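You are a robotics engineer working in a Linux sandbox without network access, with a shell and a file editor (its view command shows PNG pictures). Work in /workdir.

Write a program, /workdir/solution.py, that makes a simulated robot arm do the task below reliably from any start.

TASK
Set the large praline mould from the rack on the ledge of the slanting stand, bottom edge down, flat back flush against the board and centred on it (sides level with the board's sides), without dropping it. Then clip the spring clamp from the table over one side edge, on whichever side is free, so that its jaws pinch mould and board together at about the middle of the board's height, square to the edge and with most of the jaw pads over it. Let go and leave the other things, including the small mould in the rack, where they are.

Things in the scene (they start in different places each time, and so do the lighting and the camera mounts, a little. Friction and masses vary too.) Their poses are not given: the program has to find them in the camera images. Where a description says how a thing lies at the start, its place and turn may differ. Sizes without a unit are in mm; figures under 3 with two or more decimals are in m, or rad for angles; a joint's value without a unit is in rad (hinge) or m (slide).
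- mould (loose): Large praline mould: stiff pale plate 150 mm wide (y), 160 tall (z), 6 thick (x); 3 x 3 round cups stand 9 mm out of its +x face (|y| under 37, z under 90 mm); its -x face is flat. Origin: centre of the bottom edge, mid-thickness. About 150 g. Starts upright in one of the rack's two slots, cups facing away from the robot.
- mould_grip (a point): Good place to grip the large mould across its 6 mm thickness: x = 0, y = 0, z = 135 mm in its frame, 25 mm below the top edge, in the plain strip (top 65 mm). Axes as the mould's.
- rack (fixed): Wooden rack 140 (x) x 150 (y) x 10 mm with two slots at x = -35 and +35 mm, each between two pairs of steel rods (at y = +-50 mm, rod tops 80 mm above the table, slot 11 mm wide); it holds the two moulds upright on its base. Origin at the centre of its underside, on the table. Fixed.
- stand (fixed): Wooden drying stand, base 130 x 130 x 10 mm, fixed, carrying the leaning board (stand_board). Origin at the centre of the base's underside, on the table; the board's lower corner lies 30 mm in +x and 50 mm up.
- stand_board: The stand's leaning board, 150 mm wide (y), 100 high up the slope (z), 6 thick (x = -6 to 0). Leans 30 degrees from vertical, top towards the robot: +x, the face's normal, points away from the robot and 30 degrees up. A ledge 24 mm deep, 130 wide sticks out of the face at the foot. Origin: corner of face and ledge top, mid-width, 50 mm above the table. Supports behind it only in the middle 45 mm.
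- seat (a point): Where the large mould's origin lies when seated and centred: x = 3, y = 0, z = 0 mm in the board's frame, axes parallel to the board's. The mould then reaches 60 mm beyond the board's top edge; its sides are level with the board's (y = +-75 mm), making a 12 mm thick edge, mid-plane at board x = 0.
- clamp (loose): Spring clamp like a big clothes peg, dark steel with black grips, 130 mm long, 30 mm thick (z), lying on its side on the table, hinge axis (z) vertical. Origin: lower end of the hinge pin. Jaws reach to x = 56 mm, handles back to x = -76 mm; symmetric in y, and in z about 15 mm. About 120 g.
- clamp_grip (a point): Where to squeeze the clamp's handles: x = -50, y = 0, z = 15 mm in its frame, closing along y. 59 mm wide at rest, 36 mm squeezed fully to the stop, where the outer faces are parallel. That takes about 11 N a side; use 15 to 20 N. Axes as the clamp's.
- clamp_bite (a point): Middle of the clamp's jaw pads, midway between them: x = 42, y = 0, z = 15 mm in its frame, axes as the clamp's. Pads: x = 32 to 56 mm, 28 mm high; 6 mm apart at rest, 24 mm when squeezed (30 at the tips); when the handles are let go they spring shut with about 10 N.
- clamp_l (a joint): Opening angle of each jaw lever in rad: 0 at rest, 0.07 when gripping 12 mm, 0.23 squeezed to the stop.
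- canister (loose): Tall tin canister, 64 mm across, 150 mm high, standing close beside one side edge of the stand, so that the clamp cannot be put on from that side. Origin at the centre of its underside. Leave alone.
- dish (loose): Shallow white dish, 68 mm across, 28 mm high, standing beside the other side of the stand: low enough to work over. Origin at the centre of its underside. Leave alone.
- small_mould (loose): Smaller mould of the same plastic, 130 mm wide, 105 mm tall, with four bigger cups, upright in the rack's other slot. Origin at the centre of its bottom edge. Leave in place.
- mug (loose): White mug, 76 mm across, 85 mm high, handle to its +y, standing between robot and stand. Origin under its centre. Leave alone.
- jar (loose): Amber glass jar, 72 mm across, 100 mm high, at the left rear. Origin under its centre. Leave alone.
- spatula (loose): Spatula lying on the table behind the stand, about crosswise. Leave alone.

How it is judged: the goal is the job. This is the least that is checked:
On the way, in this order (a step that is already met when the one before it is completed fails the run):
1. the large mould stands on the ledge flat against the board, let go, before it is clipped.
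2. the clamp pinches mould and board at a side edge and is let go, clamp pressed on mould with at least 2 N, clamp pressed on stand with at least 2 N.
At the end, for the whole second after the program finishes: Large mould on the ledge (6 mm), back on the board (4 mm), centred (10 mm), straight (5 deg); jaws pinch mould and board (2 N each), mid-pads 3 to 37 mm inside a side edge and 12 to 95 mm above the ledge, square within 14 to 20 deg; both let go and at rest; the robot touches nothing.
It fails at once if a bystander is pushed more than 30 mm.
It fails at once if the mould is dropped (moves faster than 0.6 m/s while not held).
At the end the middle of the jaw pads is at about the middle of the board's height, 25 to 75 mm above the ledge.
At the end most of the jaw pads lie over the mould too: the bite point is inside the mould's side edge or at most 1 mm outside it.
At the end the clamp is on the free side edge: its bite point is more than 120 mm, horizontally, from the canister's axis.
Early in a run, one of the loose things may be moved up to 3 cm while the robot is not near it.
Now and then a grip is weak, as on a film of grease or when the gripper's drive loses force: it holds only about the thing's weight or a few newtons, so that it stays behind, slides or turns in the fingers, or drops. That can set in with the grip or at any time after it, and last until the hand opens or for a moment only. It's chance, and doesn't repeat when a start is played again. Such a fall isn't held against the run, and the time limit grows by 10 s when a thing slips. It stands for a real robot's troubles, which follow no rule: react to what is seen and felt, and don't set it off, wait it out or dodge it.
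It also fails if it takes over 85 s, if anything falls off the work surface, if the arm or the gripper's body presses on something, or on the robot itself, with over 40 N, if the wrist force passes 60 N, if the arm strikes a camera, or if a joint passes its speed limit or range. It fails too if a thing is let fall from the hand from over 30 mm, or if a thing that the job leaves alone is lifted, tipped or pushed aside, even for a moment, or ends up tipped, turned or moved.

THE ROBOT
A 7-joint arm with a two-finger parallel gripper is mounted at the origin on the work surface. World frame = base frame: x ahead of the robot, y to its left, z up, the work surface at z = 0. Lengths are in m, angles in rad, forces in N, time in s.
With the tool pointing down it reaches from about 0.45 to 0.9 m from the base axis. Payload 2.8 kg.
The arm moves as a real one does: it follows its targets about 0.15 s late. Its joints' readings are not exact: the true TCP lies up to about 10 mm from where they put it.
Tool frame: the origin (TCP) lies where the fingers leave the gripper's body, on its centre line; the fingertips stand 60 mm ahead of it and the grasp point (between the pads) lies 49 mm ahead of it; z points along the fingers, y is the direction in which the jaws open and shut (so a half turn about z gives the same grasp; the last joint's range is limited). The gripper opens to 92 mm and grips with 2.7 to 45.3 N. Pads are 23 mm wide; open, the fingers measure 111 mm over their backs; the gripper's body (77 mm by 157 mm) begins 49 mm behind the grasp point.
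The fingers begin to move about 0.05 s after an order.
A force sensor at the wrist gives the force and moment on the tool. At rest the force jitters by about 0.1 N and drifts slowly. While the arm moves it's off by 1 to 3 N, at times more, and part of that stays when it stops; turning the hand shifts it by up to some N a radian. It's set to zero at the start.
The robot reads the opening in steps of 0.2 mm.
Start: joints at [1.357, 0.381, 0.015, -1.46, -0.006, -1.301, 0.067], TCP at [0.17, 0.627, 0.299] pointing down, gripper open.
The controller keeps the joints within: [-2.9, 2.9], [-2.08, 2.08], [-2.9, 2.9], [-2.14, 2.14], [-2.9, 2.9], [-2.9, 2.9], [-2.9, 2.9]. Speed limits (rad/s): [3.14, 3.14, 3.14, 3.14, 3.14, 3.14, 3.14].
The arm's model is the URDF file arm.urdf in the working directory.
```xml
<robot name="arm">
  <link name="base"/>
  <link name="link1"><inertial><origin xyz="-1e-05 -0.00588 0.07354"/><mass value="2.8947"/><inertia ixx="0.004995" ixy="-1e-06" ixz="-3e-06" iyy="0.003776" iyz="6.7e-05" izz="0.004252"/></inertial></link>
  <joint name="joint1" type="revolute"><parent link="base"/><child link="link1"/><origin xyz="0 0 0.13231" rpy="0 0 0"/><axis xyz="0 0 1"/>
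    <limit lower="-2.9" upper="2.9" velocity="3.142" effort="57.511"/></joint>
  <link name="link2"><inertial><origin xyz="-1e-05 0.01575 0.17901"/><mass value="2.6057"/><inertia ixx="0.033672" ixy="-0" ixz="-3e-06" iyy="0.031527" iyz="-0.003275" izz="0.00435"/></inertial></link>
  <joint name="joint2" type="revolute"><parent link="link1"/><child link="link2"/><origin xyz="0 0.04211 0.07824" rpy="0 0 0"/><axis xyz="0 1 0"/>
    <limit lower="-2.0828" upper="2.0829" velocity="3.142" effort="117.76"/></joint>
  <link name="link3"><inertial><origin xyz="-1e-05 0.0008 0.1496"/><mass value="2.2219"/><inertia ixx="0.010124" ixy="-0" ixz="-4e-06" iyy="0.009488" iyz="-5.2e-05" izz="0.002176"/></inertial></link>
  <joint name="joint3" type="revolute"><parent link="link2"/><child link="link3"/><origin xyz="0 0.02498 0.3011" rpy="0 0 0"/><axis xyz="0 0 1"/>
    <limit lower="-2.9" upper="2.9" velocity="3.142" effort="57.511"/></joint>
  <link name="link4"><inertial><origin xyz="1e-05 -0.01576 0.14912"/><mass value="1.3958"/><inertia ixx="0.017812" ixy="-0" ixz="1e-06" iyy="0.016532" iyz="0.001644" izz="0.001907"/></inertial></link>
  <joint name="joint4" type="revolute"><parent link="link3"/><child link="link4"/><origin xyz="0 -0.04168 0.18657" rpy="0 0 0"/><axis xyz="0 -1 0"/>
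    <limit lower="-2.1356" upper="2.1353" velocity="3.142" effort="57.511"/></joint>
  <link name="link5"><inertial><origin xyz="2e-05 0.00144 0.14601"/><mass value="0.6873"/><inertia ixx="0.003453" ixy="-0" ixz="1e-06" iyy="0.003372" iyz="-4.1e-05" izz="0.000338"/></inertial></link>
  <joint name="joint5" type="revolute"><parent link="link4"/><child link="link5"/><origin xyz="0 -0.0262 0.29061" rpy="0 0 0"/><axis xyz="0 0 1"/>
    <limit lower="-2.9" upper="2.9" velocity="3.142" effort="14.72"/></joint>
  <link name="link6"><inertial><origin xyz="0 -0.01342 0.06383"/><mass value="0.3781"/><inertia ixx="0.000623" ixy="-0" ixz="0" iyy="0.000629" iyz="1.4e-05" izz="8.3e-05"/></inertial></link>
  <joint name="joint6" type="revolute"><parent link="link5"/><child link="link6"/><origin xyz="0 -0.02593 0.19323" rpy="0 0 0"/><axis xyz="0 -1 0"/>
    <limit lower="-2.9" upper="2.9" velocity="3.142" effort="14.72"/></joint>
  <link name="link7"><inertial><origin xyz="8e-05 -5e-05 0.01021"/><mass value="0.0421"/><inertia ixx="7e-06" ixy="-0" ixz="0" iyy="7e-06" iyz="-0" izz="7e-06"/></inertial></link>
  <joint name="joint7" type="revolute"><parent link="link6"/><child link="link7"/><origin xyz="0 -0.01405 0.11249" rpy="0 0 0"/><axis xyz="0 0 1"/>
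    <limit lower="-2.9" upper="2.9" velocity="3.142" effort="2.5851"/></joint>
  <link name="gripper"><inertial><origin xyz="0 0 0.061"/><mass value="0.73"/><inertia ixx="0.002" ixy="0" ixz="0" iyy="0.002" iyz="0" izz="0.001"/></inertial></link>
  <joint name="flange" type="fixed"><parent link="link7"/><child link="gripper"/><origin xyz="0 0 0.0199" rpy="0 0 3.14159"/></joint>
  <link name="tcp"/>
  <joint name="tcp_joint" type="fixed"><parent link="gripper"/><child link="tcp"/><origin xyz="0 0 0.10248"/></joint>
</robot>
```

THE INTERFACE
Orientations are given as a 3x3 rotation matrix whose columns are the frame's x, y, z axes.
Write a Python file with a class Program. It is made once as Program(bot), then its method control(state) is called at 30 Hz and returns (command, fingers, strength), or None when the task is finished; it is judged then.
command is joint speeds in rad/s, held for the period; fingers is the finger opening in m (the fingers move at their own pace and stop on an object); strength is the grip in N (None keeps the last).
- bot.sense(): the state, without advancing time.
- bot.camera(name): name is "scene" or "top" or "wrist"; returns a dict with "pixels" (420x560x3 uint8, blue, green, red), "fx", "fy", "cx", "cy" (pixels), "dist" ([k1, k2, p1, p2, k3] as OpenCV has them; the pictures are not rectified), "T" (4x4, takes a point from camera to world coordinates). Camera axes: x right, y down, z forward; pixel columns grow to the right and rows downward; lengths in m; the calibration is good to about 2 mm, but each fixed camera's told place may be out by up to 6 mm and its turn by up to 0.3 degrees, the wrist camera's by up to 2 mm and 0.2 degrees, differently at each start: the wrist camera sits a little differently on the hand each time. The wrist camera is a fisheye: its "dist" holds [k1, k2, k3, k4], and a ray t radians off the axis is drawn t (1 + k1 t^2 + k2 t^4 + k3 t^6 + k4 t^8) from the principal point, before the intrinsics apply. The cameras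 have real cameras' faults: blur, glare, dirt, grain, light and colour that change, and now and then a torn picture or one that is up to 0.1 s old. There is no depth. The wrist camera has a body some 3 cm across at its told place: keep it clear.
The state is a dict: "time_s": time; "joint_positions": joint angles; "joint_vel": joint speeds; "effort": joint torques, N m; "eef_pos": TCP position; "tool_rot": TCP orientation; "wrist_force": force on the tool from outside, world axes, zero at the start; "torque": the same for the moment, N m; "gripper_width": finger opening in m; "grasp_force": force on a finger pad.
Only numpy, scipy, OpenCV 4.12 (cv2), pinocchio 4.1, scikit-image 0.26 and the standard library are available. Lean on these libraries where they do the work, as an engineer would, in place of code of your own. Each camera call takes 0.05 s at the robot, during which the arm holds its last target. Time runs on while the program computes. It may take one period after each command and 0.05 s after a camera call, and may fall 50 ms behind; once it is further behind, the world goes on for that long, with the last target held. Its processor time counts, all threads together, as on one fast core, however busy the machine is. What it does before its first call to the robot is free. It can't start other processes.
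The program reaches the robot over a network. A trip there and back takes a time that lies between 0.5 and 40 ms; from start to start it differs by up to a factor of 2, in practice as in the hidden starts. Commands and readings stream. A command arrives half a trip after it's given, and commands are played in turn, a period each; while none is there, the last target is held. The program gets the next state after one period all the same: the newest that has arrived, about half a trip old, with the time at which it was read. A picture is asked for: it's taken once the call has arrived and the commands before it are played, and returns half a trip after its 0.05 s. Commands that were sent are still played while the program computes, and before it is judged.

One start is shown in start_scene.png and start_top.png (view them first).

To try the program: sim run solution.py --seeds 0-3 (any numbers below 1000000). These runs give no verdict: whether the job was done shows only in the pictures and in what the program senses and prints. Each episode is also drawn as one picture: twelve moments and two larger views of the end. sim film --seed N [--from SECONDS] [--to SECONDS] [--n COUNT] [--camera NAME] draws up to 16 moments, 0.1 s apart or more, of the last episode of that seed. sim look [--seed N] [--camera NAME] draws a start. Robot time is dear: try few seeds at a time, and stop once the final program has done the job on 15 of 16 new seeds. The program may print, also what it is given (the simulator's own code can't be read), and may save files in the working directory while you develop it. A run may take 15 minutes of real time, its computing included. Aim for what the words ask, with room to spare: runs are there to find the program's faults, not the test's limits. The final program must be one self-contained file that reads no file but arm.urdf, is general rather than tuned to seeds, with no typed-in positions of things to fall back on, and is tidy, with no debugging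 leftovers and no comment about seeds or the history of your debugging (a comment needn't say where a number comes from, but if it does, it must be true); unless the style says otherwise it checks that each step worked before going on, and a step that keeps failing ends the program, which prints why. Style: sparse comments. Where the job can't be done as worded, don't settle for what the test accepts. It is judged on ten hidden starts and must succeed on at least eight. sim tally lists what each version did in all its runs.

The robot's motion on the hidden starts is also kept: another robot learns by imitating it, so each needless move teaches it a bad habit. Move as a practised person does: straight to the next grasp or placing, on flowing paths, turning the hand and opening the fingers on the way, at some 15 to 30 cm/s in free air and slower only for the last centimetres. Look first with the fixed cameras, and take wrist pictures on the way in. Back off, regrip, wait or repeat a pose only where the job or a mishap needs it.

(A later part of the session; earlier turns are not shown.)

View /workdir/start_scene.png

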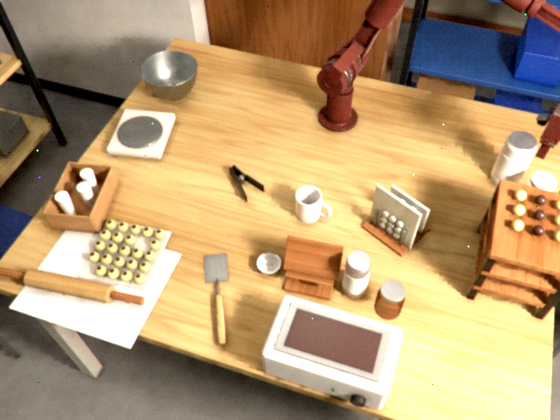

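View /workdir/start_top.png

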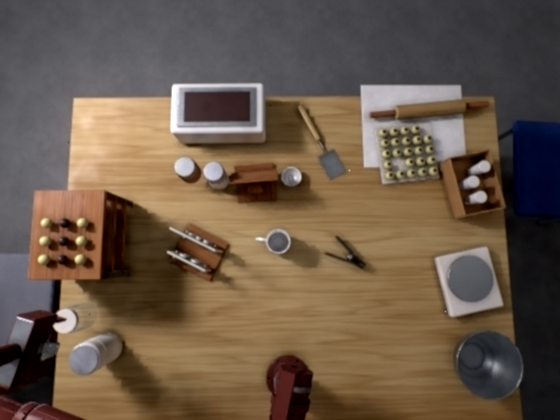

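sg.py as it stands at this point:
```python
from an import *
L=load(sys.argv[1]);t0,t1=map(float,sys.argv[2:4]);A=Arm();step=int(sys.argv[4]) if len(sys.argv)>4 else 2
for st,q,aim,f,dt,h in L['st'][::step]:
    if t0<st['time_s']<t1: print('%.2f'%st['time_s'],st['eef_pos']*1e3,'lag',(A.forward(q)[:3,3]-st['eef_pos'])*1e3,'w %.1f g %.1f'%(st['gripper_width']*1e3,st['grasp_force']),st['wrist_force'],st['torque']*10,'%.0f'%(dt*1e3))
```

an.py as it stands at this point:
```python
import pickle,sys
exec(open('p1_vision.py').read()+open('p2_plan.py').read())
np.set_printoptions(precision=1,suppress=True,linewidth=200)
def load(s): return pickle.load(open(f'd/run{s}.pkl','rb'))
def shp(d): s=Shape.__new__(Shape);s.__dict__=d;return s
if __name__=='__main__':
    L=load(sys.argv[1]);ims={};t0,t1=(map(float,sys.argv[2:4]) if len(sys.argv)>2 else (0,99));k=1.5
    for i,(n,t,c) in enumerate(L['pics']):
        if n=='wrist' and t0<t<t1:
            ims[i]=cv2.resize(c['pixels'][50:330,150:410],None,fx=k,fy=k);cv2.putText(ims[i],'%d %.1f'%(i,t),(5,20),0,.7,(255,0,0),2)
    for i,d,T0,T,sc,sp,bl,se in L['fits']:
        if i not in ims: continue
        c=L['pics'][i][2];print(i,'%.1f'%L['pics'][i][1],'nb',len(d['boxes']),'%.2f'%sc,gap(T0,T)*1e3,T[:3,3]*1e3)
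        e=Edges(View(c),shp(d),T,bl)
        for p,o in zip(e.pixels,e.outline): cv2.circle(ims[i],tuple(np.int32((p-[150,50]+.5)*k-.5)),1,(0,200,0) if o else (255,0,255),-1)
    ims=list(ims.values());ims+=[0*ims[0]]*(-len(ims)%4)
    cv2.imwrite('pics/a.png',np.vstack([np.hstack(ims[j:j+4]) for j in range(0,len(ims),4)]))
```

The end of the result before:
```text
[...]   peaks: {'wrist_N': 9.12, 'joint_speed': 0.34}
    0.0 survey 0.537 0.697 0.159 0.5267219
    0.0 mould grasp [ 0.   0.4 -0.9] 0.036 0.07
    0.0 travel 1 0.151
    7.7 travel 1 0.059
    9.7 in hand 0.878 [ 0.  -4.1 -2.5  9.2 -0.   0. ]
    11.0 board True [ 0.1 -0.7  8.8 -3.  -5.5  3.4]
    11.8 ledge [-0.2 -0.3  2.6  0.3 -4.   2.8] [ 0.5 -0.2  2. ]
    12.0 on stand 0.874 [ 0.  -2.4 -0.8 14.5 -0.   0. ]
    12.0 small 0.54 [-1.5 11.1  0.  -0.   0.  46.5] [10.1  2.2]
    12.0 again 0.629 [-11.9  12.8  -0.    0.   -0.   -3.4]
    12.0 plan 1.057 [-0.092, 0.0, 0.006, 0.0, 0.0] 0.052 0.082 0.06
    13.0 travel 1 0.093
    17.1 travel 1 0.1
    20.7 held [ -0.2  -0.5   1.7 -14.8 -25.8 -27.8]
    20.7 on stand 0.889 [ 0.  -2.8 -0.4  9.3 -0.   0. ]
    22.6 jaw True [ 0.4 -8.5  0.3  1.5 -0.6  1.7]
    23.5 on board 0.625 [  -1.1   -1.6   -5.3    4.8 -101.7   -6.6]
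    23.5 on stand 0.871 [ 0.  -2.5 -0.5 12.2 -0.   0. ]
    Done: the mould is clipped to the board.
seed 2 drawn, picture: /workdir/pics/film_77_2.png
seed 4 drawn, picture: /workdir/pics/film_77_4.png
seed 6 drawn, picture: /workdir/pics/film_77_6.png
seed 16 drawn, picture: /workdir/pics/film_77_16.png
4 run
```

View /workdir/pics/film_77_4.png

```bash
cd /workdir; export OMP_NUM_THREADS=1; cat an.py sg.py; python3 sg.py 4 15 17.5 2; python3 sg.py 4 32.5 36.6 3; python3 sg.py 6 26.3 28 1; python3 an.py 4 14 37
```

View /workdir/pics/a.png

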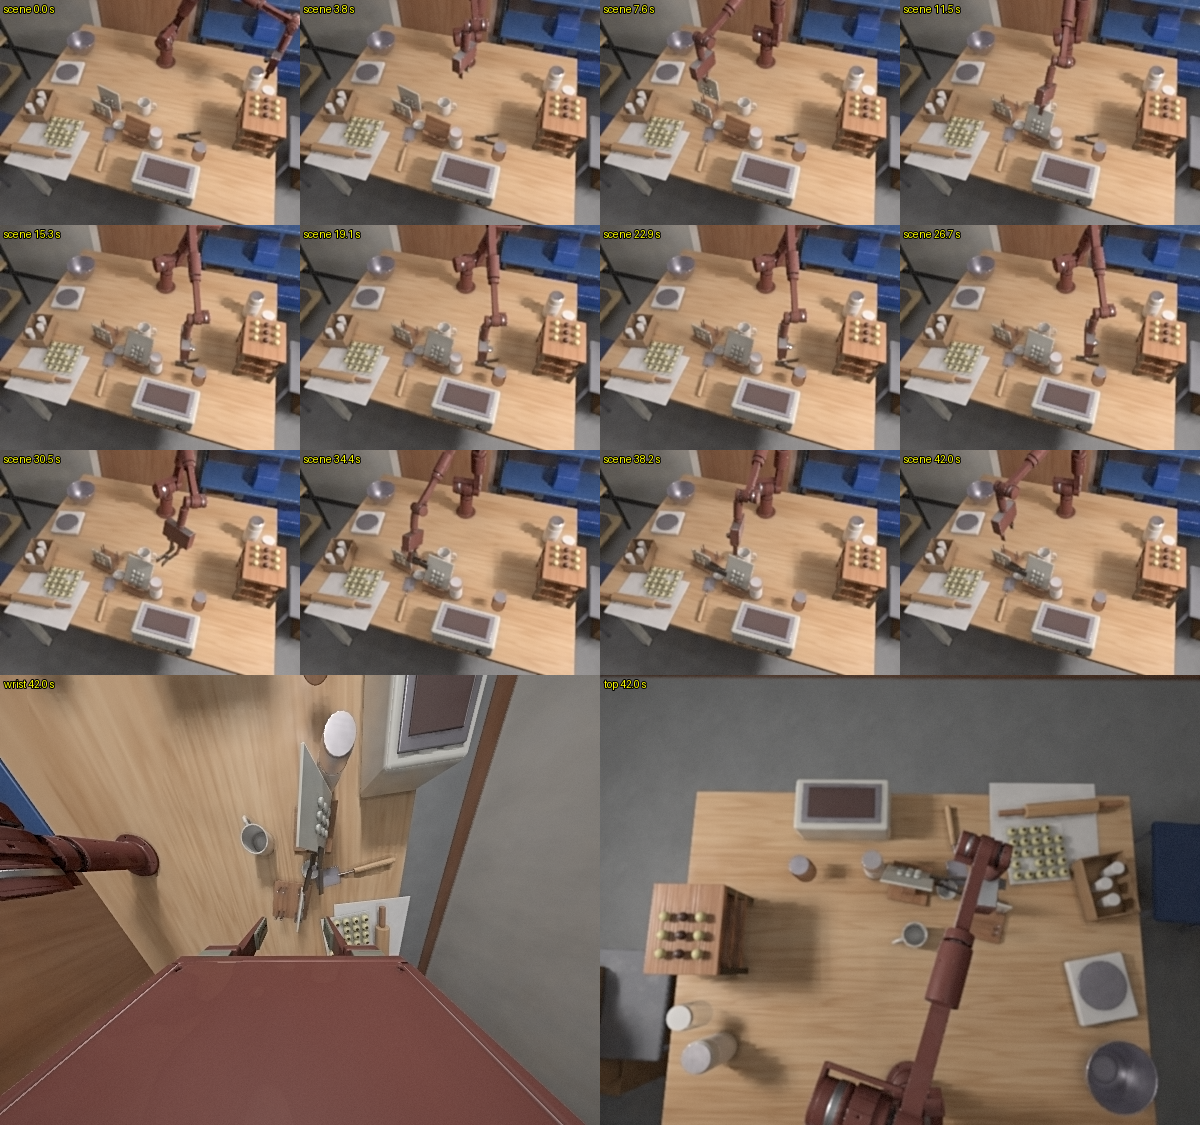

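```text
import pickle,sys
exec(open('p1_vision.py').read()+open('p2_plan.py').read())
np.set_printoptions(precision=1,suppress=True,linewidth=200)
def load(s): return pickle.load(open(f'd/run{s}.pkl','rb'))
def shp(d): s=Shape.__new__(Shape);s.__dict__=d;return s
if __name__=='__main__':
    L=load(sys.argv[1]);ims={};t0,t1=(map(float,sys.argv[2:4]) if len(sys.argv)>2 else (0,99));k=1.5
    for i,(n,t,c) in enumerate(L['pics']):
        if n=='wrist' and t0<t<t1:
            ims[i]=cv2.resize(c['pixels'][50:330,150:410],None,fx=k,fy=k);cv2.putText(ims[i],'%d %.1f'%(i,t),(5,20),0,.7,(255,0,0),2)
    for i,d,T0,T,sc,sp,bl,se in L['fits']:
        if i not in ims: continue
        c=L['pics'][i][2];print(i,'%.1f'%L['pics'][i][1],'nb',len(d['boxes']),'%.2f'%sc,gap(T0,T)*1e3,T[:3,3]*1e3)
        e=Edges(View(c),shp(d),T,bl)
        for p,o in zip(e.pixels,e.outline): cv2.circle(ims[i],tuple(np.int32((p-[150,50]+.5)*k-.5)),1,(0,200,0) if o else (255,0,255),-1)
    ims=list(ims.values());ims+=[0*ims[0]]*(-len(ims)%4)
    cv2.imwrite('pics/a.png',np.vstack([np.hstack(ims[j:j+4]) for j in range(0,len(ims),4)]))
from an import *
L=load(sys.argv[1]);t0,t1=map(float,sys.argv[2:4]);A=Arm();step=int(sys.argv[4]) if len(sys.argv)>4 else 2
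for st,q,aim,f,dt,h in L['st'][::step]:
    if t0<st['time_s']<t1: print('%.2f'%st['time_s'],st['eef_pos']*1e3,'lag',(A.forward(q)[:3,3]-st['eef_pos'])*1e3,'w %.1f g %.1f'%(st['gripper_width']*1e3,st['grasp_force']),st['wrist_force'],st['torque']*10,'%.0f'%(dt*1e3))
15.03 [596.1 254.4 193.7] lag [ -1.6  -4.8 -23.4] w 60.0 g 0.0 [1.6 1.2 0.4] [ 0.1 -0.4 -0.2] 33
15.16 [595.7 253.1 181.1] lag [ -2.6  -6.  -18.3] w 60.0 g 0.0 [ 1.4  1.4 -1. ] [ 0.2 -0.4 -0.2] 0
15.28 [594.4 250.5 170.5] lag [ -2.3  -6.7 -14.6] w 60.0 g 0.0 [ 1.5  0.7 -0.1] [ 0.1 -0.4 -0.1] 0
15.35 [593.3 248.5 165.8] lag [ -1.4  -8.1 -15.3] w 60.0 g 0.0 [1.5 0.7 0.4] [ 0.3 -0.3 -0.2] 0
15.42 [592.7 246.5 160.7] lag [ -0.7  -8.5 -13.5] w 60.0 g 0.0 [1.5 1.4 1.1] [ 0.4 -0.4 -0.1] 13
15.54 [592.2 241.  151.8] lag [-0.1 -4.2 -6.6] w 60.0 g 0.0 [ 1.4  0.6 -0.2] [ 0.1 -0.4 -0.2] 0
15.61 [592.4 238.3 149.3] lag [-0.2 -2.1 -7. ] w 60.0 g 0.0 [1.3 1.6 0.3] [ 0.2 -0.4 -0.2] 1
15.68 [593.  235.9 147.1] lag [ -0.8  -0.5 -10.2] w 60.0 g 0.0 [1.3 0.6 0.5] [-0.2 -0.5 -0.3] 0
15.74 [593.1 235.2 144.5] lag [ -1.   -1.  -14.8] w 60.0 g 0.0 [1.2 1.1 0.2] [ 0.2 -0.4 -0.2] 0
15.81 [593.  235.2 140.5] lag [ -1.   -2.1 -18.4] w 60.0 g 0.0 [0.8 1.4 0.8] [ 0.1 -0.4 -0.2] 0
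15.88 [592.9 235.  134.7] lag [ -0.9  -2.7 -19.1] w 60.0 g 0.0 [2.  0.9 1. ] [ 0.1 -0.5 -0.3] 0
15.94 [592.3 234.7 127.8] lag [ -0.3  -2.8 -17.2] w 60.0 g 0.0 [ 1.4  1.4 -0.2] [ 0.2 -0.3 -0.2] 0
16.01 [591.8 234.3 121. ] lag [  0.2  -2.5 -14.1] w 60.0 g 0.0 [ 1.3  0.6 -0.3] [ 0.2 -0.5 -0.1] 0
16.07 [591.6 233.8 115.1] lag [  0.5  -2.1 -11. ] w 60.0 g 0.0 [0.6 0.7 0.1] [ 0.1 -0.3 -0.2] 0
16.14 [591.6 233.2 110.4] lag [ 0.4 -1.5 -8.1] w 60.0 g 0.0 [ 1.   1.3 -0.1] [ 0.1 -0.2 -0.1] 0
16.21 [591.7 232.7 106.9] lag [ 0.3 -1.  -5.2] w 60.0 g 0.0 [ 0.3  1.6 -0.1] [ 0.1 -0.2 -0.2] 0
16.27 [591.9 232.3 104.4] lag [ 0.2 -0.6 -2.8] w 60.0 g 0.0 [ 1.   1.  -0.3] [ 0.  -0.4 -0.2] 1
16.34 [592.  231.9 102.9] lag [-0.  -0.2 -1.3] w 55.9 g 0.0 [ 1.   1.  -0.2] [ 0.  -0.3 -0.2] 0
16.41 [592.2 231.5 102.2] lag [-0.2  0.2 -0.6] w 42.1 g 0.0 [1.  1.1 0.2] [ 0.1 -0.3 -0.2] 0
16.48 [592.4 231.2 102. ] lag [-0.4  0.5 -0.4] w 26.0 g 0.0 [1.1 1.1 0.6] [ 0.2 -0.5 -0.3] 0
16.54 [592.4 231.4 101.9] lag [-0.3  0.3 -0.3] w 9.3 g 0.0 [1.3 1.1 0.4] [ 0.2 -0.4 -0.1] 0
16.61 [592.3 231.5 101.8] lag [-0.3  0.2 -0.3] w 2.2 g 0.0 [1.5 1.3 0.3] [ 0.2 -0.4 -0.2] 0
16.68 [592.3 231.5 101.8] lag [-0.3  0.2 -0.2] w 0.5 g 0.0 [1.3 1.2 0.4] [ 0.2 -0.4 -0.2] 0
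16.74 [592.3 231.5 101.8] lag [-0.2  0.2 -0.2] w 0.5 g 0.0 [1.4 1.4 0.3] [ 0.2 -0.5 -0.2] 0
16.81 [592.2 231.6 101.7] lag [ 0. -0.  0.] w 0.5 g 0.0 [1.3 1.3 0.4] [ 0.2 -0.4 -0.2] 0
16.88 [592.2 231.7 101.7] lag [ 0.  -0.1  0. ] w 0.5 g 0.0 [1.3 1.3 0.3] [ 0.1 -0.4 -0.2] 0
16.94 [592.2 231.7 101.7] lag [ 0.1 -0.1  0.1] w 0.5 g 0.0 [1.2 1.2 0.3] [ 0.1 -0.4 -0.2] 0
17.01 [592.2 231.7 101.7] lag [ 0.1 -0.1  0.1] w 0.7 g 0.0 [1.2 1.3 0.4] [ 0.2 -0.3 -0.3] 0
17.07 [592.2 231.7 101.7] lag [ 0.  -0.1  0. ] w 10.8 g 0.0 [1.2 1.3 0.4] [ 0.1 -0.5 -0.2] 0
17.14 [592.2 231.7 101.7] lag [ 0.  -0.1  0.1] w 26.2 g 0.0 [1.2 1.3 0.4] [ 0.1 -0.3 -0.2] 0
17.21 [592.2 231.7 101.7] lag [ 0.  -0.1  0.1] w 42.9 g 0.0 [1.1 1.3 0.3] [ 0.2 -0.4 -0.2] 0
17.27 [592.2 231.7 101.7] lag [ 0.  -0.1  0. ] w 60.0 g 0.0 [1.1 1.1 0.4] [ 0.2 -0.2 -0.3] 0
17.34 [592.2 231.7 101.7] lag [ 0.  -0.1  0.4] w 74.2 g 0.0 [1.1 1.3 0.3] [ 0.2 -0.4 -0.1] 0
17.41 [592.2 231.7 101.7] lag [ 0.  -0.1  2.4] w 78.6 g 0.0 [1.1 1.3 0.3] [ 0.2 -0.4 -0.3] 0
17.48 [592.2 231.8 101.7] lag [ 0.1 -0.2  7.4] w 79.6 g 0.0 [1.4 1.2 0.3] [ 0.2 -0.3 -0.2] 0
32.58 [ 504.5 -144.4  279.4] lag [ 11.6  -3.5 -10.5] w 35.5 g 19.9 [ 0.1  0.  -1.6] [-0.6  4.1  0.1] 1
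32.68 [ 508.5 -147.5  275.1] lag [ 11.6  -0.8 -10.3] w 35.5 g 19.9 [ 0.2 -0.4 -1.2] [-1.1  4.1 -0.2] 35
32.90 [ 516.8 -147.9  267.6] lag [ 4.9 -0.4 -5. ] w 35.5 g 19.9 [-0.5 -0.4 -1.4] [-0.9  4.  -0. ] 1
33.00 [ 519.3 -147.9  265.5] lag [ 4.7 -0.7 -6.9] w 35.5 g 19.9 [ 0.1 -0.2 -1.4] [-0.7  4.  -0. ] 0
33.10 [ 521.7 -147.9  262.4] lag [  6.2  -1.  -10.5] w 35.5 g 19.9 [-0.4 -0.2 -0.9] [-0.8  4.1 -0. ] 0
33.20 [ 525.  -148.1  257.8] lag [  6.9  -1.2 -12.9] w 35.5 g 19.9 [ 0.3  0.2 -1.4] [-0.7  4.1  0.1] 1
33.30 [ 529.3 -148.5  251.8] lag [  6.7  -1.3 -14. ] w 35.5 g 19.9 [ 0.8 -0.2 -0.7] [-0.7  4.   0.1] 0
33.40 [ 533.8 -149.1  245.4] lag [  6.2  -1.1 -14.6] w 35.5 g 19.9 [ 0.3  0.  -2.1] [-0.6  4.1  0.1] 0
33.50 [ 538.  -149.6  238.4] lag [  6.2  -1.  -14.7] w 35.5 g 19.9 [-0.6  0.4 -1.2] [-0.8  4.   0. ] 0
33.60 [ 541.6 -150.   230.8] lag [  6.6  -1.  -14.1] w 35.5 g 19.9 [-0.4  0.1 -1.6] [-0.8  4.  -0.1] 0
33.70 [ 545.4 -150.4  223.4] lag [  6.8  -1.  -13.6] w 35.5 g 19.9 [ 0.6 -0.5 -0.2] [-0.9  4.1 -0. ] 0
33.80 [ 549.2 -150.8  216.2] lag [  6.4  -1.  -12.3] w 35.5 g 19.9 [ 0.4  0.4 -1.1] [-0.8  3.9  0.1] 0
33.90 [ 552.9 -151.2  209.4] lag [  5.5  -1.  -10.4] w 35.5 g 19.9 [ 0.6  0.4 -1.6] [-0.7  4.1  0.1] 0
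34.00 [ 556.  -151.5  203.6] lag [ 4.9 -0.9 -8.9] w 35.5 g 19.9 [ 0.3 -0.1 -1.5] [-0.7  3.9  0. ] 1
34.10 [ 558.5 -151.8  198.5] lag [ 4.9 -1.  -8.2] w 35.5 g 19.9 [ 0.5  0.2 -2.3] [-0.7  4.   0. ] 0
34.20 [ 560.8 -152.   193.6] lag [ 5.2 -1.  -7.7] w 35.5 g 19.9 [ 0.3 -0.2 -1.3] [-0.8  3.9 -0. ] 0
34.30 [ 562.9 -152.1  188.8] lag [ 5.6 -1.2 -7.2] w 35.5 g 19.9 [ 0.2 -0.3 -1.3] [-0.8  4.   0.1] 0
34.40 [ 565.2 -152.3  184.2] lag [ 5.9 -1.2 -7. ] w 35.5 g 19.9 [-0.4 -0.1 -1.7] [-0.7  4.2  0.1] 0
34.50 [ 568.2 -152.7  180.3] lag [ 5.4 -1.1 -7.5] w 35.5 g 19.9 [ 0.2 -0.4 -1.2] [-0.7  4.1 -0. ] 0
34.60 [ 571.1 -153.1  176.3] lag [ 5.  -1.1 -7.8] w 35.5 g 19.9 [ 0.7  0.  -1. ] [-0.8  4.  -0. ] 0
34.70 [ 573.9 -153.5  172.1] lag [ 4.8 -1.  -8. ] w 35.5 g 19.9 [ 0.1 -0.2 -1. ] [-0.8  4.1 -0. ] 0
34.80 [ 576.5 -153.8  167.8] lag [ 4.7 -1.  -8.1] w 35.5 g 19.9 [-0.   0.5 -1.7] [-0.8  4.1 -0. ] 0
34.90 [ 579.1 -154.1  163.5] lag [ 4.6 -1.  -8.2] w 35.5 g 19.9 [-0.2 -0.5 -1.4] [-0.9  4.1 -0. ] 0
35.00 [ 581.7 -154.4  159.2] lag [ 4.5 -0.9 -8.1] w 35.5 g 19.9 [ 0.6  0.  -1.2] [-0.7  4.   0.1] 0
35.10 [ 584.3 -154.7  154.9] lag [ 4.3 -0.9 -6.7] w 35.5 g 19.9 [ 0.4 -0.1 -1.1] [-0.8  4.  -0. ] 1
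35.20 [ 586.7 -155.   151. ] lag [ 3.7 -0.8 -3.3] w 35.5 g 19.9 [-0.1 -0.2 -1.1] [-0.7  4.1  0.1] 0
35.30 [ 588.7 -155.3  148.6] lag [ 3.2 -0.7 -0.2] w 35.5 g 19.9 [ 0.4 -0.3 -1.8] [-0.7  4.1  0. ] 0
35.40 [ 590.6 -155.6  148.2] lag [ 2.9 -0.5  1.1] w 35.5 g 19.9 [-0.2 -0.1 -1.7] [-0.8  4.1  0. ] 0
35.50 [ 591.7 -155.9  148.4] lag [-0.4  0.  -0.3] w 35.5 g 19.9 [-2.1  0.5 -1.6] [-0.6  7.7  2.1] 0
35.60 [ 593.1 -156.1  149.2] lag [-1.8  0.2 -1.1] w 58.6 g 0.6 [-0.2 -0.3 -1.2] [-0.2  4.6 -0.4] 0
35.70 [ 593.6 -154.7  149.1] lag [-2.5 -1.2 -0.7] w 76.0 g 0.5 [-0.5  0.3 -1.2] [0.1 4.5 0.1] 0
35.80 [ 593.9 -154.   149.1] lag [-4.8 -2.   2.8] w 79.6 g 0.3 [ 0.   0.4 -0.8] [ 0.3  3.9 -0.3] 0
35.90 [ 593.  -154.   149.6] lag [-9.5 -2.3 11.7] w 79.9 g 0.0 [ 0.8  0.3 -0.1] [-0.1  2.8  0.2] 0
36.00 [ 589.2 -154.7  154.3] lag [-13.1  -1.9  19.7] w 80.1 g 0.0 [ 1.1 -0.6 -0.6] [-0.1  2.9  0.1] 0
36.10 [ 582.9 -156.3  164.1] lag [-14.1  -0.8  22.6] w 80.1 g 0.0 [ 0.1  1.2 -1.1] [-0.   2.9  0. ] 1
36.20 [ 575.5 -157.9  176.5] lag [-12.2   0.6  19.6] w 80.1 g 0.0 [ 0.8  0.7 -0.2] [-0.1  2.9  0. ] 0
36.30 [ 568.5 -158.8  188.3] lag [-7.3  1.4 11.4] w 80.1 g 0.0 [ 0.8 -0.   0.7] [-0.2  2.9  0. ] 0
36.40 [ 564.2 -158.1  196.1] lag [-3.1  0.7  3.8] w 80.1 g 0.0 [ 0.2 -0.1  0. ] [-0.1  2.9 -0.1] 0
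26.32 [ 529.7 -119.8  158.2] lag [ 5.3  7.5 -6.8] w 35.5 g 19.9 [-0.5  0.4 -1.4] [-1.1  3.5 -0.2] 0
26.35 [ 530.8 -118.3  156.8] lag [ 5.   7.3 -6.3] w 35.5 g 19.9 [-0.   0.2 -1.6] [-1.   3.4  0.1] 0
26.38 [ 531.9 -116.9  155.5] lag [ 4.6  7.1 -5.8] w 35.5 g 19.9 [-0.4  0.3 -1. ] [-1.2  3.3  0. ] 0
26.42 [ 532.8 -115.5  154.3] lag [ 4.4  7.  -5.4] w 35.5 g 19.9 [ 0.   0.4 -1.1] [-1.   3.5 -0.1] 0
26.45 [ 533.7 -114.1  153.2] lag [ 4.2  6.9 -5.2] w 35.5 g 19.9 [-0.   0.1 -1.3] [-1.   3.6  0.1] 0
26.48 [ 534.5 -112.8  152.3] lag [ 4.1  6.9 -5. ] w 35.5 g 19.9 [-0.6 -0.2 -0.8] [-1.2  3.7 -0.1] 0
26.52 [ 535.3 -111.5  151.3] lag [ 4.   6.9 -4.9] w 35.5 g 19.9 [-0.3 -0.1 -0.5] [-1.2  3.5 -0. ] 1
26.55 [ 536.1 -110.2  150.4] lag [ 3.9  6.9 -4.8] w 35.5 g 19.9 [-0.6 -0.2 -0.5] [-1.2  3.6 -0. ] 0
26.58 [ 536.8 -109.   149.6] lag [ 3.8  6.9 -4.8] w 35.5 g 19.9 [ 0.2  0.3 -0.5] [-1.   3.5  0.1] 0
26.62 [ 537.6 -107.7  148.8] lag [ 3.8  6.9 -4.7] w 35.5 g 19.9 [-0.5  0.4 -0.6] [-1.1  3.5 -0. ] 1
26.65 [ 538.3 -106.4  147.9] lag [ 3.8  6.8 -4.7] w 35.5 g 19.9 [-0.   0.5 -1. ] [-1.1  3.5  0. ] 0
26.68 [ 539.  -105.1  147.1] lag [ 3.7  6.6 -4.5] w 35.5 g 19.9 [-0.1  0.5 -0.6] [-1.1  3.4  0.1] 0
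26.72 [ 539.7 -103.9  146.3] lag [ 3.7  6.3 -4.2] w 35.5 g 19.9 [ 0.2  0.2 -0.4] [-1.1  3.4  0.1] 0
26.75 [ 540.4 -102.6  145.5] lag [ 3.6  5.7 -3.7] w 35.5 g 19.9 [ 0.3  0.4 -0.5] [-1.   3.5  0.1] 1
26.78 [ 541.1 -101.4  144.7] lag [ 3.5  5.  -3.1] w 35.5 g 19.9 [-0.   0.7 -0.1] [-1.2  3.6  0.1] 0
26.82 [ 541.8 -100.2  144. ] lag [ 3.4  4.  -2.4] w 35.5 g 19.9 [-0.1  0.4 -0.5] [-1.1  3.6  0. ] 0
26.85 [542.4 -99.  143.3] lag [ 3.3  3.  -1.6] w 35.5 g 19.9 [-0.7  0.  -0.2] [-1.1  3.5 -0. ] 0
26.88 [543.1 -98.  142.8] lag [ 3.1  2.  -0.8] w 35.5 g 19.9 [-0.   0.3 -0.6] [-1.   3.6  0.1] 1
26.92 [543.7 -97.3 142.4] lag [ 3.1  1.1 -0.1] w 35.5 g 19.9 [-0.3  0.2 -0.9] [-1.2  3.5 -0.1] 0
26.95 [544.3 -96.7 142.2] lag [3.  0.4 0.4] w 35.5 g 19.9 [ 0.   0.1 -1.1] [-1.1  3.6 -0.1] 0
26.98 [544.9 -96.2 142.1] lag [ 2.9 -0.2  0.9] w 35.5 g 19.9 [-0.2  0.1 -1. ] [-1.   3.6  0. ] 0
27.02 [545.6 -95.8 142.1] lag [ 2.7 -0.7  1.1] w 35.5 g 19.9 [-0.2  0.2 -0.9] [-1.1  3.6 -0.1] 0
27.05 [546.2 -95.5 142.2] lag [ 2.6 -1.   1.3] w 35.5 g 19.9 [-0.2 -0.  -0.6] [-1.2  3.6 -0.1] 0
27.08 [547.  -95.3 142.5] lag [ 2.4 -1.3  1.4] w 35.5 g 19.9 [-0.3 -0.1 -0.5] [-1.2  3.6 -0.2] 0
27.12 [547.7 -95.2 142.7] lag [ 2.2 -1.5  1.4] w 35.5 g 19.9 [-0.1  0.2 -0.7] [-1.1  3.5 -0.2] 0
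27.15 [548.2 -95.1 143. ] lag [ 2.2 -1.7  1.5] w 35.5 g 19.9 [-0.1  0.4 -0.7] [-1.4  4.1  0.4] 1
27.18 [548.5 -95.1 143.1] lag [ 2.4 -1.7  1.7] w 35.5 g 19.9 [-0.6  0.2 -0.5] [-1.   4.5  0.7] 0
27.22 [548.8 -95.2 143.2] lag [ 2.7 -1.7  1.9] w 35.5 g 19.9 [-1.2  0.3 -0.6] [-0.4  5.1  1.4] 0
27.25 [549.  -95.2 143.3] lag [ 2.9 -1.8  2.1] w 35.5 g 19.9 [-2.   0.6 -0.4] [-0.6  6.3  2.2] 0
27.28 [549.2 -95.2 143.3] lag [-0.4  0.1 -0.3] w 35.5 g 19.9 [-2.5  0.8 -0.5] [-0.4  7.3  2.8] 1
27.32 [549.8 -95.1 143.7] lag [-1.1 -0.  -0.6] w 46.8 g 3.9 [-1.5  0.6  0. ] [-0.1  4.9  1.5] 1
27.35 [550.7 -95.2 144.3] lag [-2.   0.  -1.2] w 53.9 g 3.0 [-0.6 -0.2 -0.6] [0.  3.2 1.2] 0
27.38 [550.9 -95.2 144.4] lag [-2.2  0.  -1.3] w 57.8 g 0.8 [-1.1  0.3 -0.6] [-0.1  4.   0.4] 0
27.42 [550.9 -95.  144.3] lag [-2.1 -0.2 -1.2] w 63.9 g 0.7 [-1.   1.6 -1. ] [1.4 4.2 0.6] 0
27.45 [551.  -94.8 144.4] lag [-2.3 -0.3 -1.3] w 71.3 g 0.7 [-0.7  1.5 -0.2] [1.5 3.7 0.5] 0
27.48 [550.9 -94.8 144.4] lag [-2.4 -0.4 -1. ] w 75.7 g 0.6 [-0.6  1.2 -0.5] [1.3 3.7 0.5] 1
27.52 [551.  -94.9 144.5] lag [-2.7 -0.4 -0.5] w 77.9 g 0.1 [-0.5  0.7  0.1] [0.  2.9 0.2] 0
27.55 [551.2 -95.1 144.6] lag [-3.5 -0.2  0.5] w 78.9 g 0.0 [0.1 0.3 0.9] [-0.5  2.2  0.1] 0
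27.58 [551.  -95.2 144.5] lag [-4.3 -0.2  2.5] w 79.4 g 0.0 [-0.1  0.4  0.3] [-0.4  2.6  0. ] 1
27.62 [550.9 -95.3 144.4] lag [-5.5 -0.4  5.1] w 79.6 g 0.0 [0.2 0.1 0.6] [-0.5  2.3  0.1] 1
27.65 [550.5 -95.4 144.4] lag [-6.8 -0.5  8.4] w 79.9 g 0.0 [0.3 0.2 0.1] [-0.5  2.4 -0. ] 0
27.68 [549.9 -95.5 144.8] lag [-8.1 -0.7 11.9] w 79.9 g 0.0 [ 0.3  0.2 -0. ] [-0.4  2.5 -0.1] 0
27.72 [548.9 -95.6 145.7] lag [-9.3 -0.9 15.2] w 79.9 g 0.0 [-0.5  0.2 -0.4] [-0.3  2.7 -0. ] 0
27.75 [547.7 -95.8 147.3] lag [-10.3  -1.   18. ] w 79.9 g 0.0 [-0.6  0.  -0.1] [-0.4  2.6 -0.1] 1
27.78 [546.3 -96.1 149.5] lag [-11.2  -1.   20.3] w 80.1 g 0.0 [-0.2 -0.5  0.2] [-0.4  2.6 -0.1] 0
27.82 [544.7 -96.5 152.3] lag [-11.8  -1.   21.9] w 80.1 g 0.0 [0.  0.4 0.1] [-0.3  2.6  0. ] 0
27.85 [542.8 -96.9 155.7] lag [-12.2  -0.9  22.9] w 80.1 g 0.0 [-0.5  0.1 -0.3] [-0.2  2.7  0.1] 0
27.88 [540.9 -97.4 159.5] lag [-12.4  -0.8  23.3] w 80.1 g 0.0 [-0.3 -0.2  0.1] [-0.5  2.5 -0.1] 0
27.92 [538.8 -97.8 163.6] lag [-12.3  -0.6  23. ] w 80.1 g 0.0 [ 0.  -0.5 -0.3] [-0.3  2.7  0. ] 0
27.95 [536.7 -98.1 167.8] lag [-11.9  -0.5  22.1] w 80.1 g 0.0 [ 0.1 -0.5  0.2] [-0.4  2.6 -0. ] 1
27.98 [534.7 -98.4 172.1] lag [-11.2  -0.5  20.3] w 80.1 g 0.0 [-0.4 -1.   1.2] [-0.5  2.5  0.1] 0
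18 14.7 nb 7 0.43 [ 6.3 -7.   7.  -1.2 -1.7  7.8] [594.1 230.1  22. ]
19 15.0 nb 7 0.48 [ 8.2 -0.4 20.8 -0.5  0.8  8.2] [595.4 222.   42.8]
20 15.2 nb 7 0.47 [ 4.1 -0.2  7.1  2.3 -0.   6.3] [596.2 217.9  49.9]
21 15.4 nb 7 0.46 [ 4.9 -1.2  5.8  2.7 -0.1 -6.9] [595.3 217.   48.6]
22 18.1 nb 7 0.41 [  2.5  -1.8   2.3  -0.7   0.3 -16.9] [594.2 214.2  50.9]
25 18.8 nb 7 0.40 [20.7 -6.6  4.8  2.5  0.  12.5] [594.3 216.5  19.8]
26 19.1 nb 7 0.30 [17.9 -5.  -0.1  2.7  0.4 34. ] [595.4 219.6  14.9]
27 19.4 nb 7 0.42 [19.8 -3.6  3.5  2.5 -0.1 45.9] [597.1 218.   18.5]
28 19.9 nb 7 0.38 [ 2.5 -0.3  4.9  4.4  0.7 -6.5] [597.4 215.6  23.5]
29 20.2 nb 7 0.38 [  0.9  -3.   -3.3   1.2   0.3 -41.9] [594.5 216.5  15.3]
30 20.4 nb 7 0.39 [  4.4  -3.6   6.3  -0.7   0.7 -47.5] [594.7 212.9  24.8]
31 20.6 nb 7 0.38 [  3.3  -3.5   1.8   0.    0.6 -47.4] [594.5 214.   20.4]
32 20.9 nb 7 0.37 [  3.   -3.5   1.2   0.1   0.4 -45.5] [594.5 214.3  19.7]
33 22.0 nb 7 0.42 [ 6.6 -3.3  6.2  1.5 -1.7 24.8] [594.9 231.   21.2]
36 22.9 nb 7 0.41 [19.  -6.1  2.6  3.  -0.2 22.6] [596.4 219.   17.6]
37 23.4 nb 7 0.41 [ 1.3 -0.1  1.   2.  -0.  -9. ] [596.5 217.7  18.6]
38 23.6 nb 7 0.38 [ 2.9 -0.  10.1  3.8  0.6  8.4] [597.1 214.9  28.7]
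39 26.9 nb 7 0.53 [-15.4  -1.6  -2.2   1.3  -0.9 -19.9] [562.  227.1  16.3]
40 27.3 nb 7 0.54 [-0.   0.   0.6  2.5 -0.4 -6.3] [562.  227.2  17. ]
41 27.6 nb 7 0.52 [ 1.4  0.5 -1.2  3.7 -0.9  4.3] [562.7 225.9  15.8]
42 29.3 nb 7 0.49 [ -0.4  -1.    0.   -5.4 -26.6  13. ] [541.1 309.1  22. ]
43 31.8 nb 7 0.53 [ 0.3  1.   0.9  1.7 13.  -5.2] [ 507.  -102.   271.6]
43 31.8 nb 4 0.46 [ -2.1 -16.4   1.2  -0.    1.5  21.7] [629.8  -4.    1.1]
44 32.1 nb 7 0.52 [ 0.2 -0.2 -0.3 -0.2  6.9  3.1] [ 512.5 -125.5  260.4]
44 32.1 nb 4 0.45 [ 0.1  3.2  2.8 -0.5 -0.6 41.2] [630.4  -0.9   3.9]
45 32.4 nb 7 0.55 [ 0.  -0.1  0.1 -0.4 -4.1  0.9] [ 527.3 -134.7  239.2]
45 32.4 nb 4 0.43 [-1.1  5.3  3.9 -1.  -2.1 -0.9] [629.9   4.5   7.8]
46 32.6 nb 7 0.54 [-0.1 -0.2 -0.3 -0.6 -5.4  3.3] [ 537.9 -141.2  226.6]
46 32.6 nb 4 0.41 [ 0.9  0.1 -0.5 -0.3 -2.9  1.8] [631.2  -0.9   3.4]
48 36.4 nb 7 0.28 [ 12.4   2.3  -3.6  -3.  155.5  16.1] [629.6 -45.5  94.3]
49 36.4 nb 7 0.28 [ 12.2   2.3  -1.6  -2.1 185.7  25.6] [628.6 -45.6  95.9]
50 36.4 nb 7 0.26 [10.5  2.2 -0.3 -2.4 85.9  1. ] [627.8 -47.2  97.2]
51 36.4 nb 7 0.00 [-0.  0.  0.  0.  0.  0.] [562.7 225.9  15.8]
```

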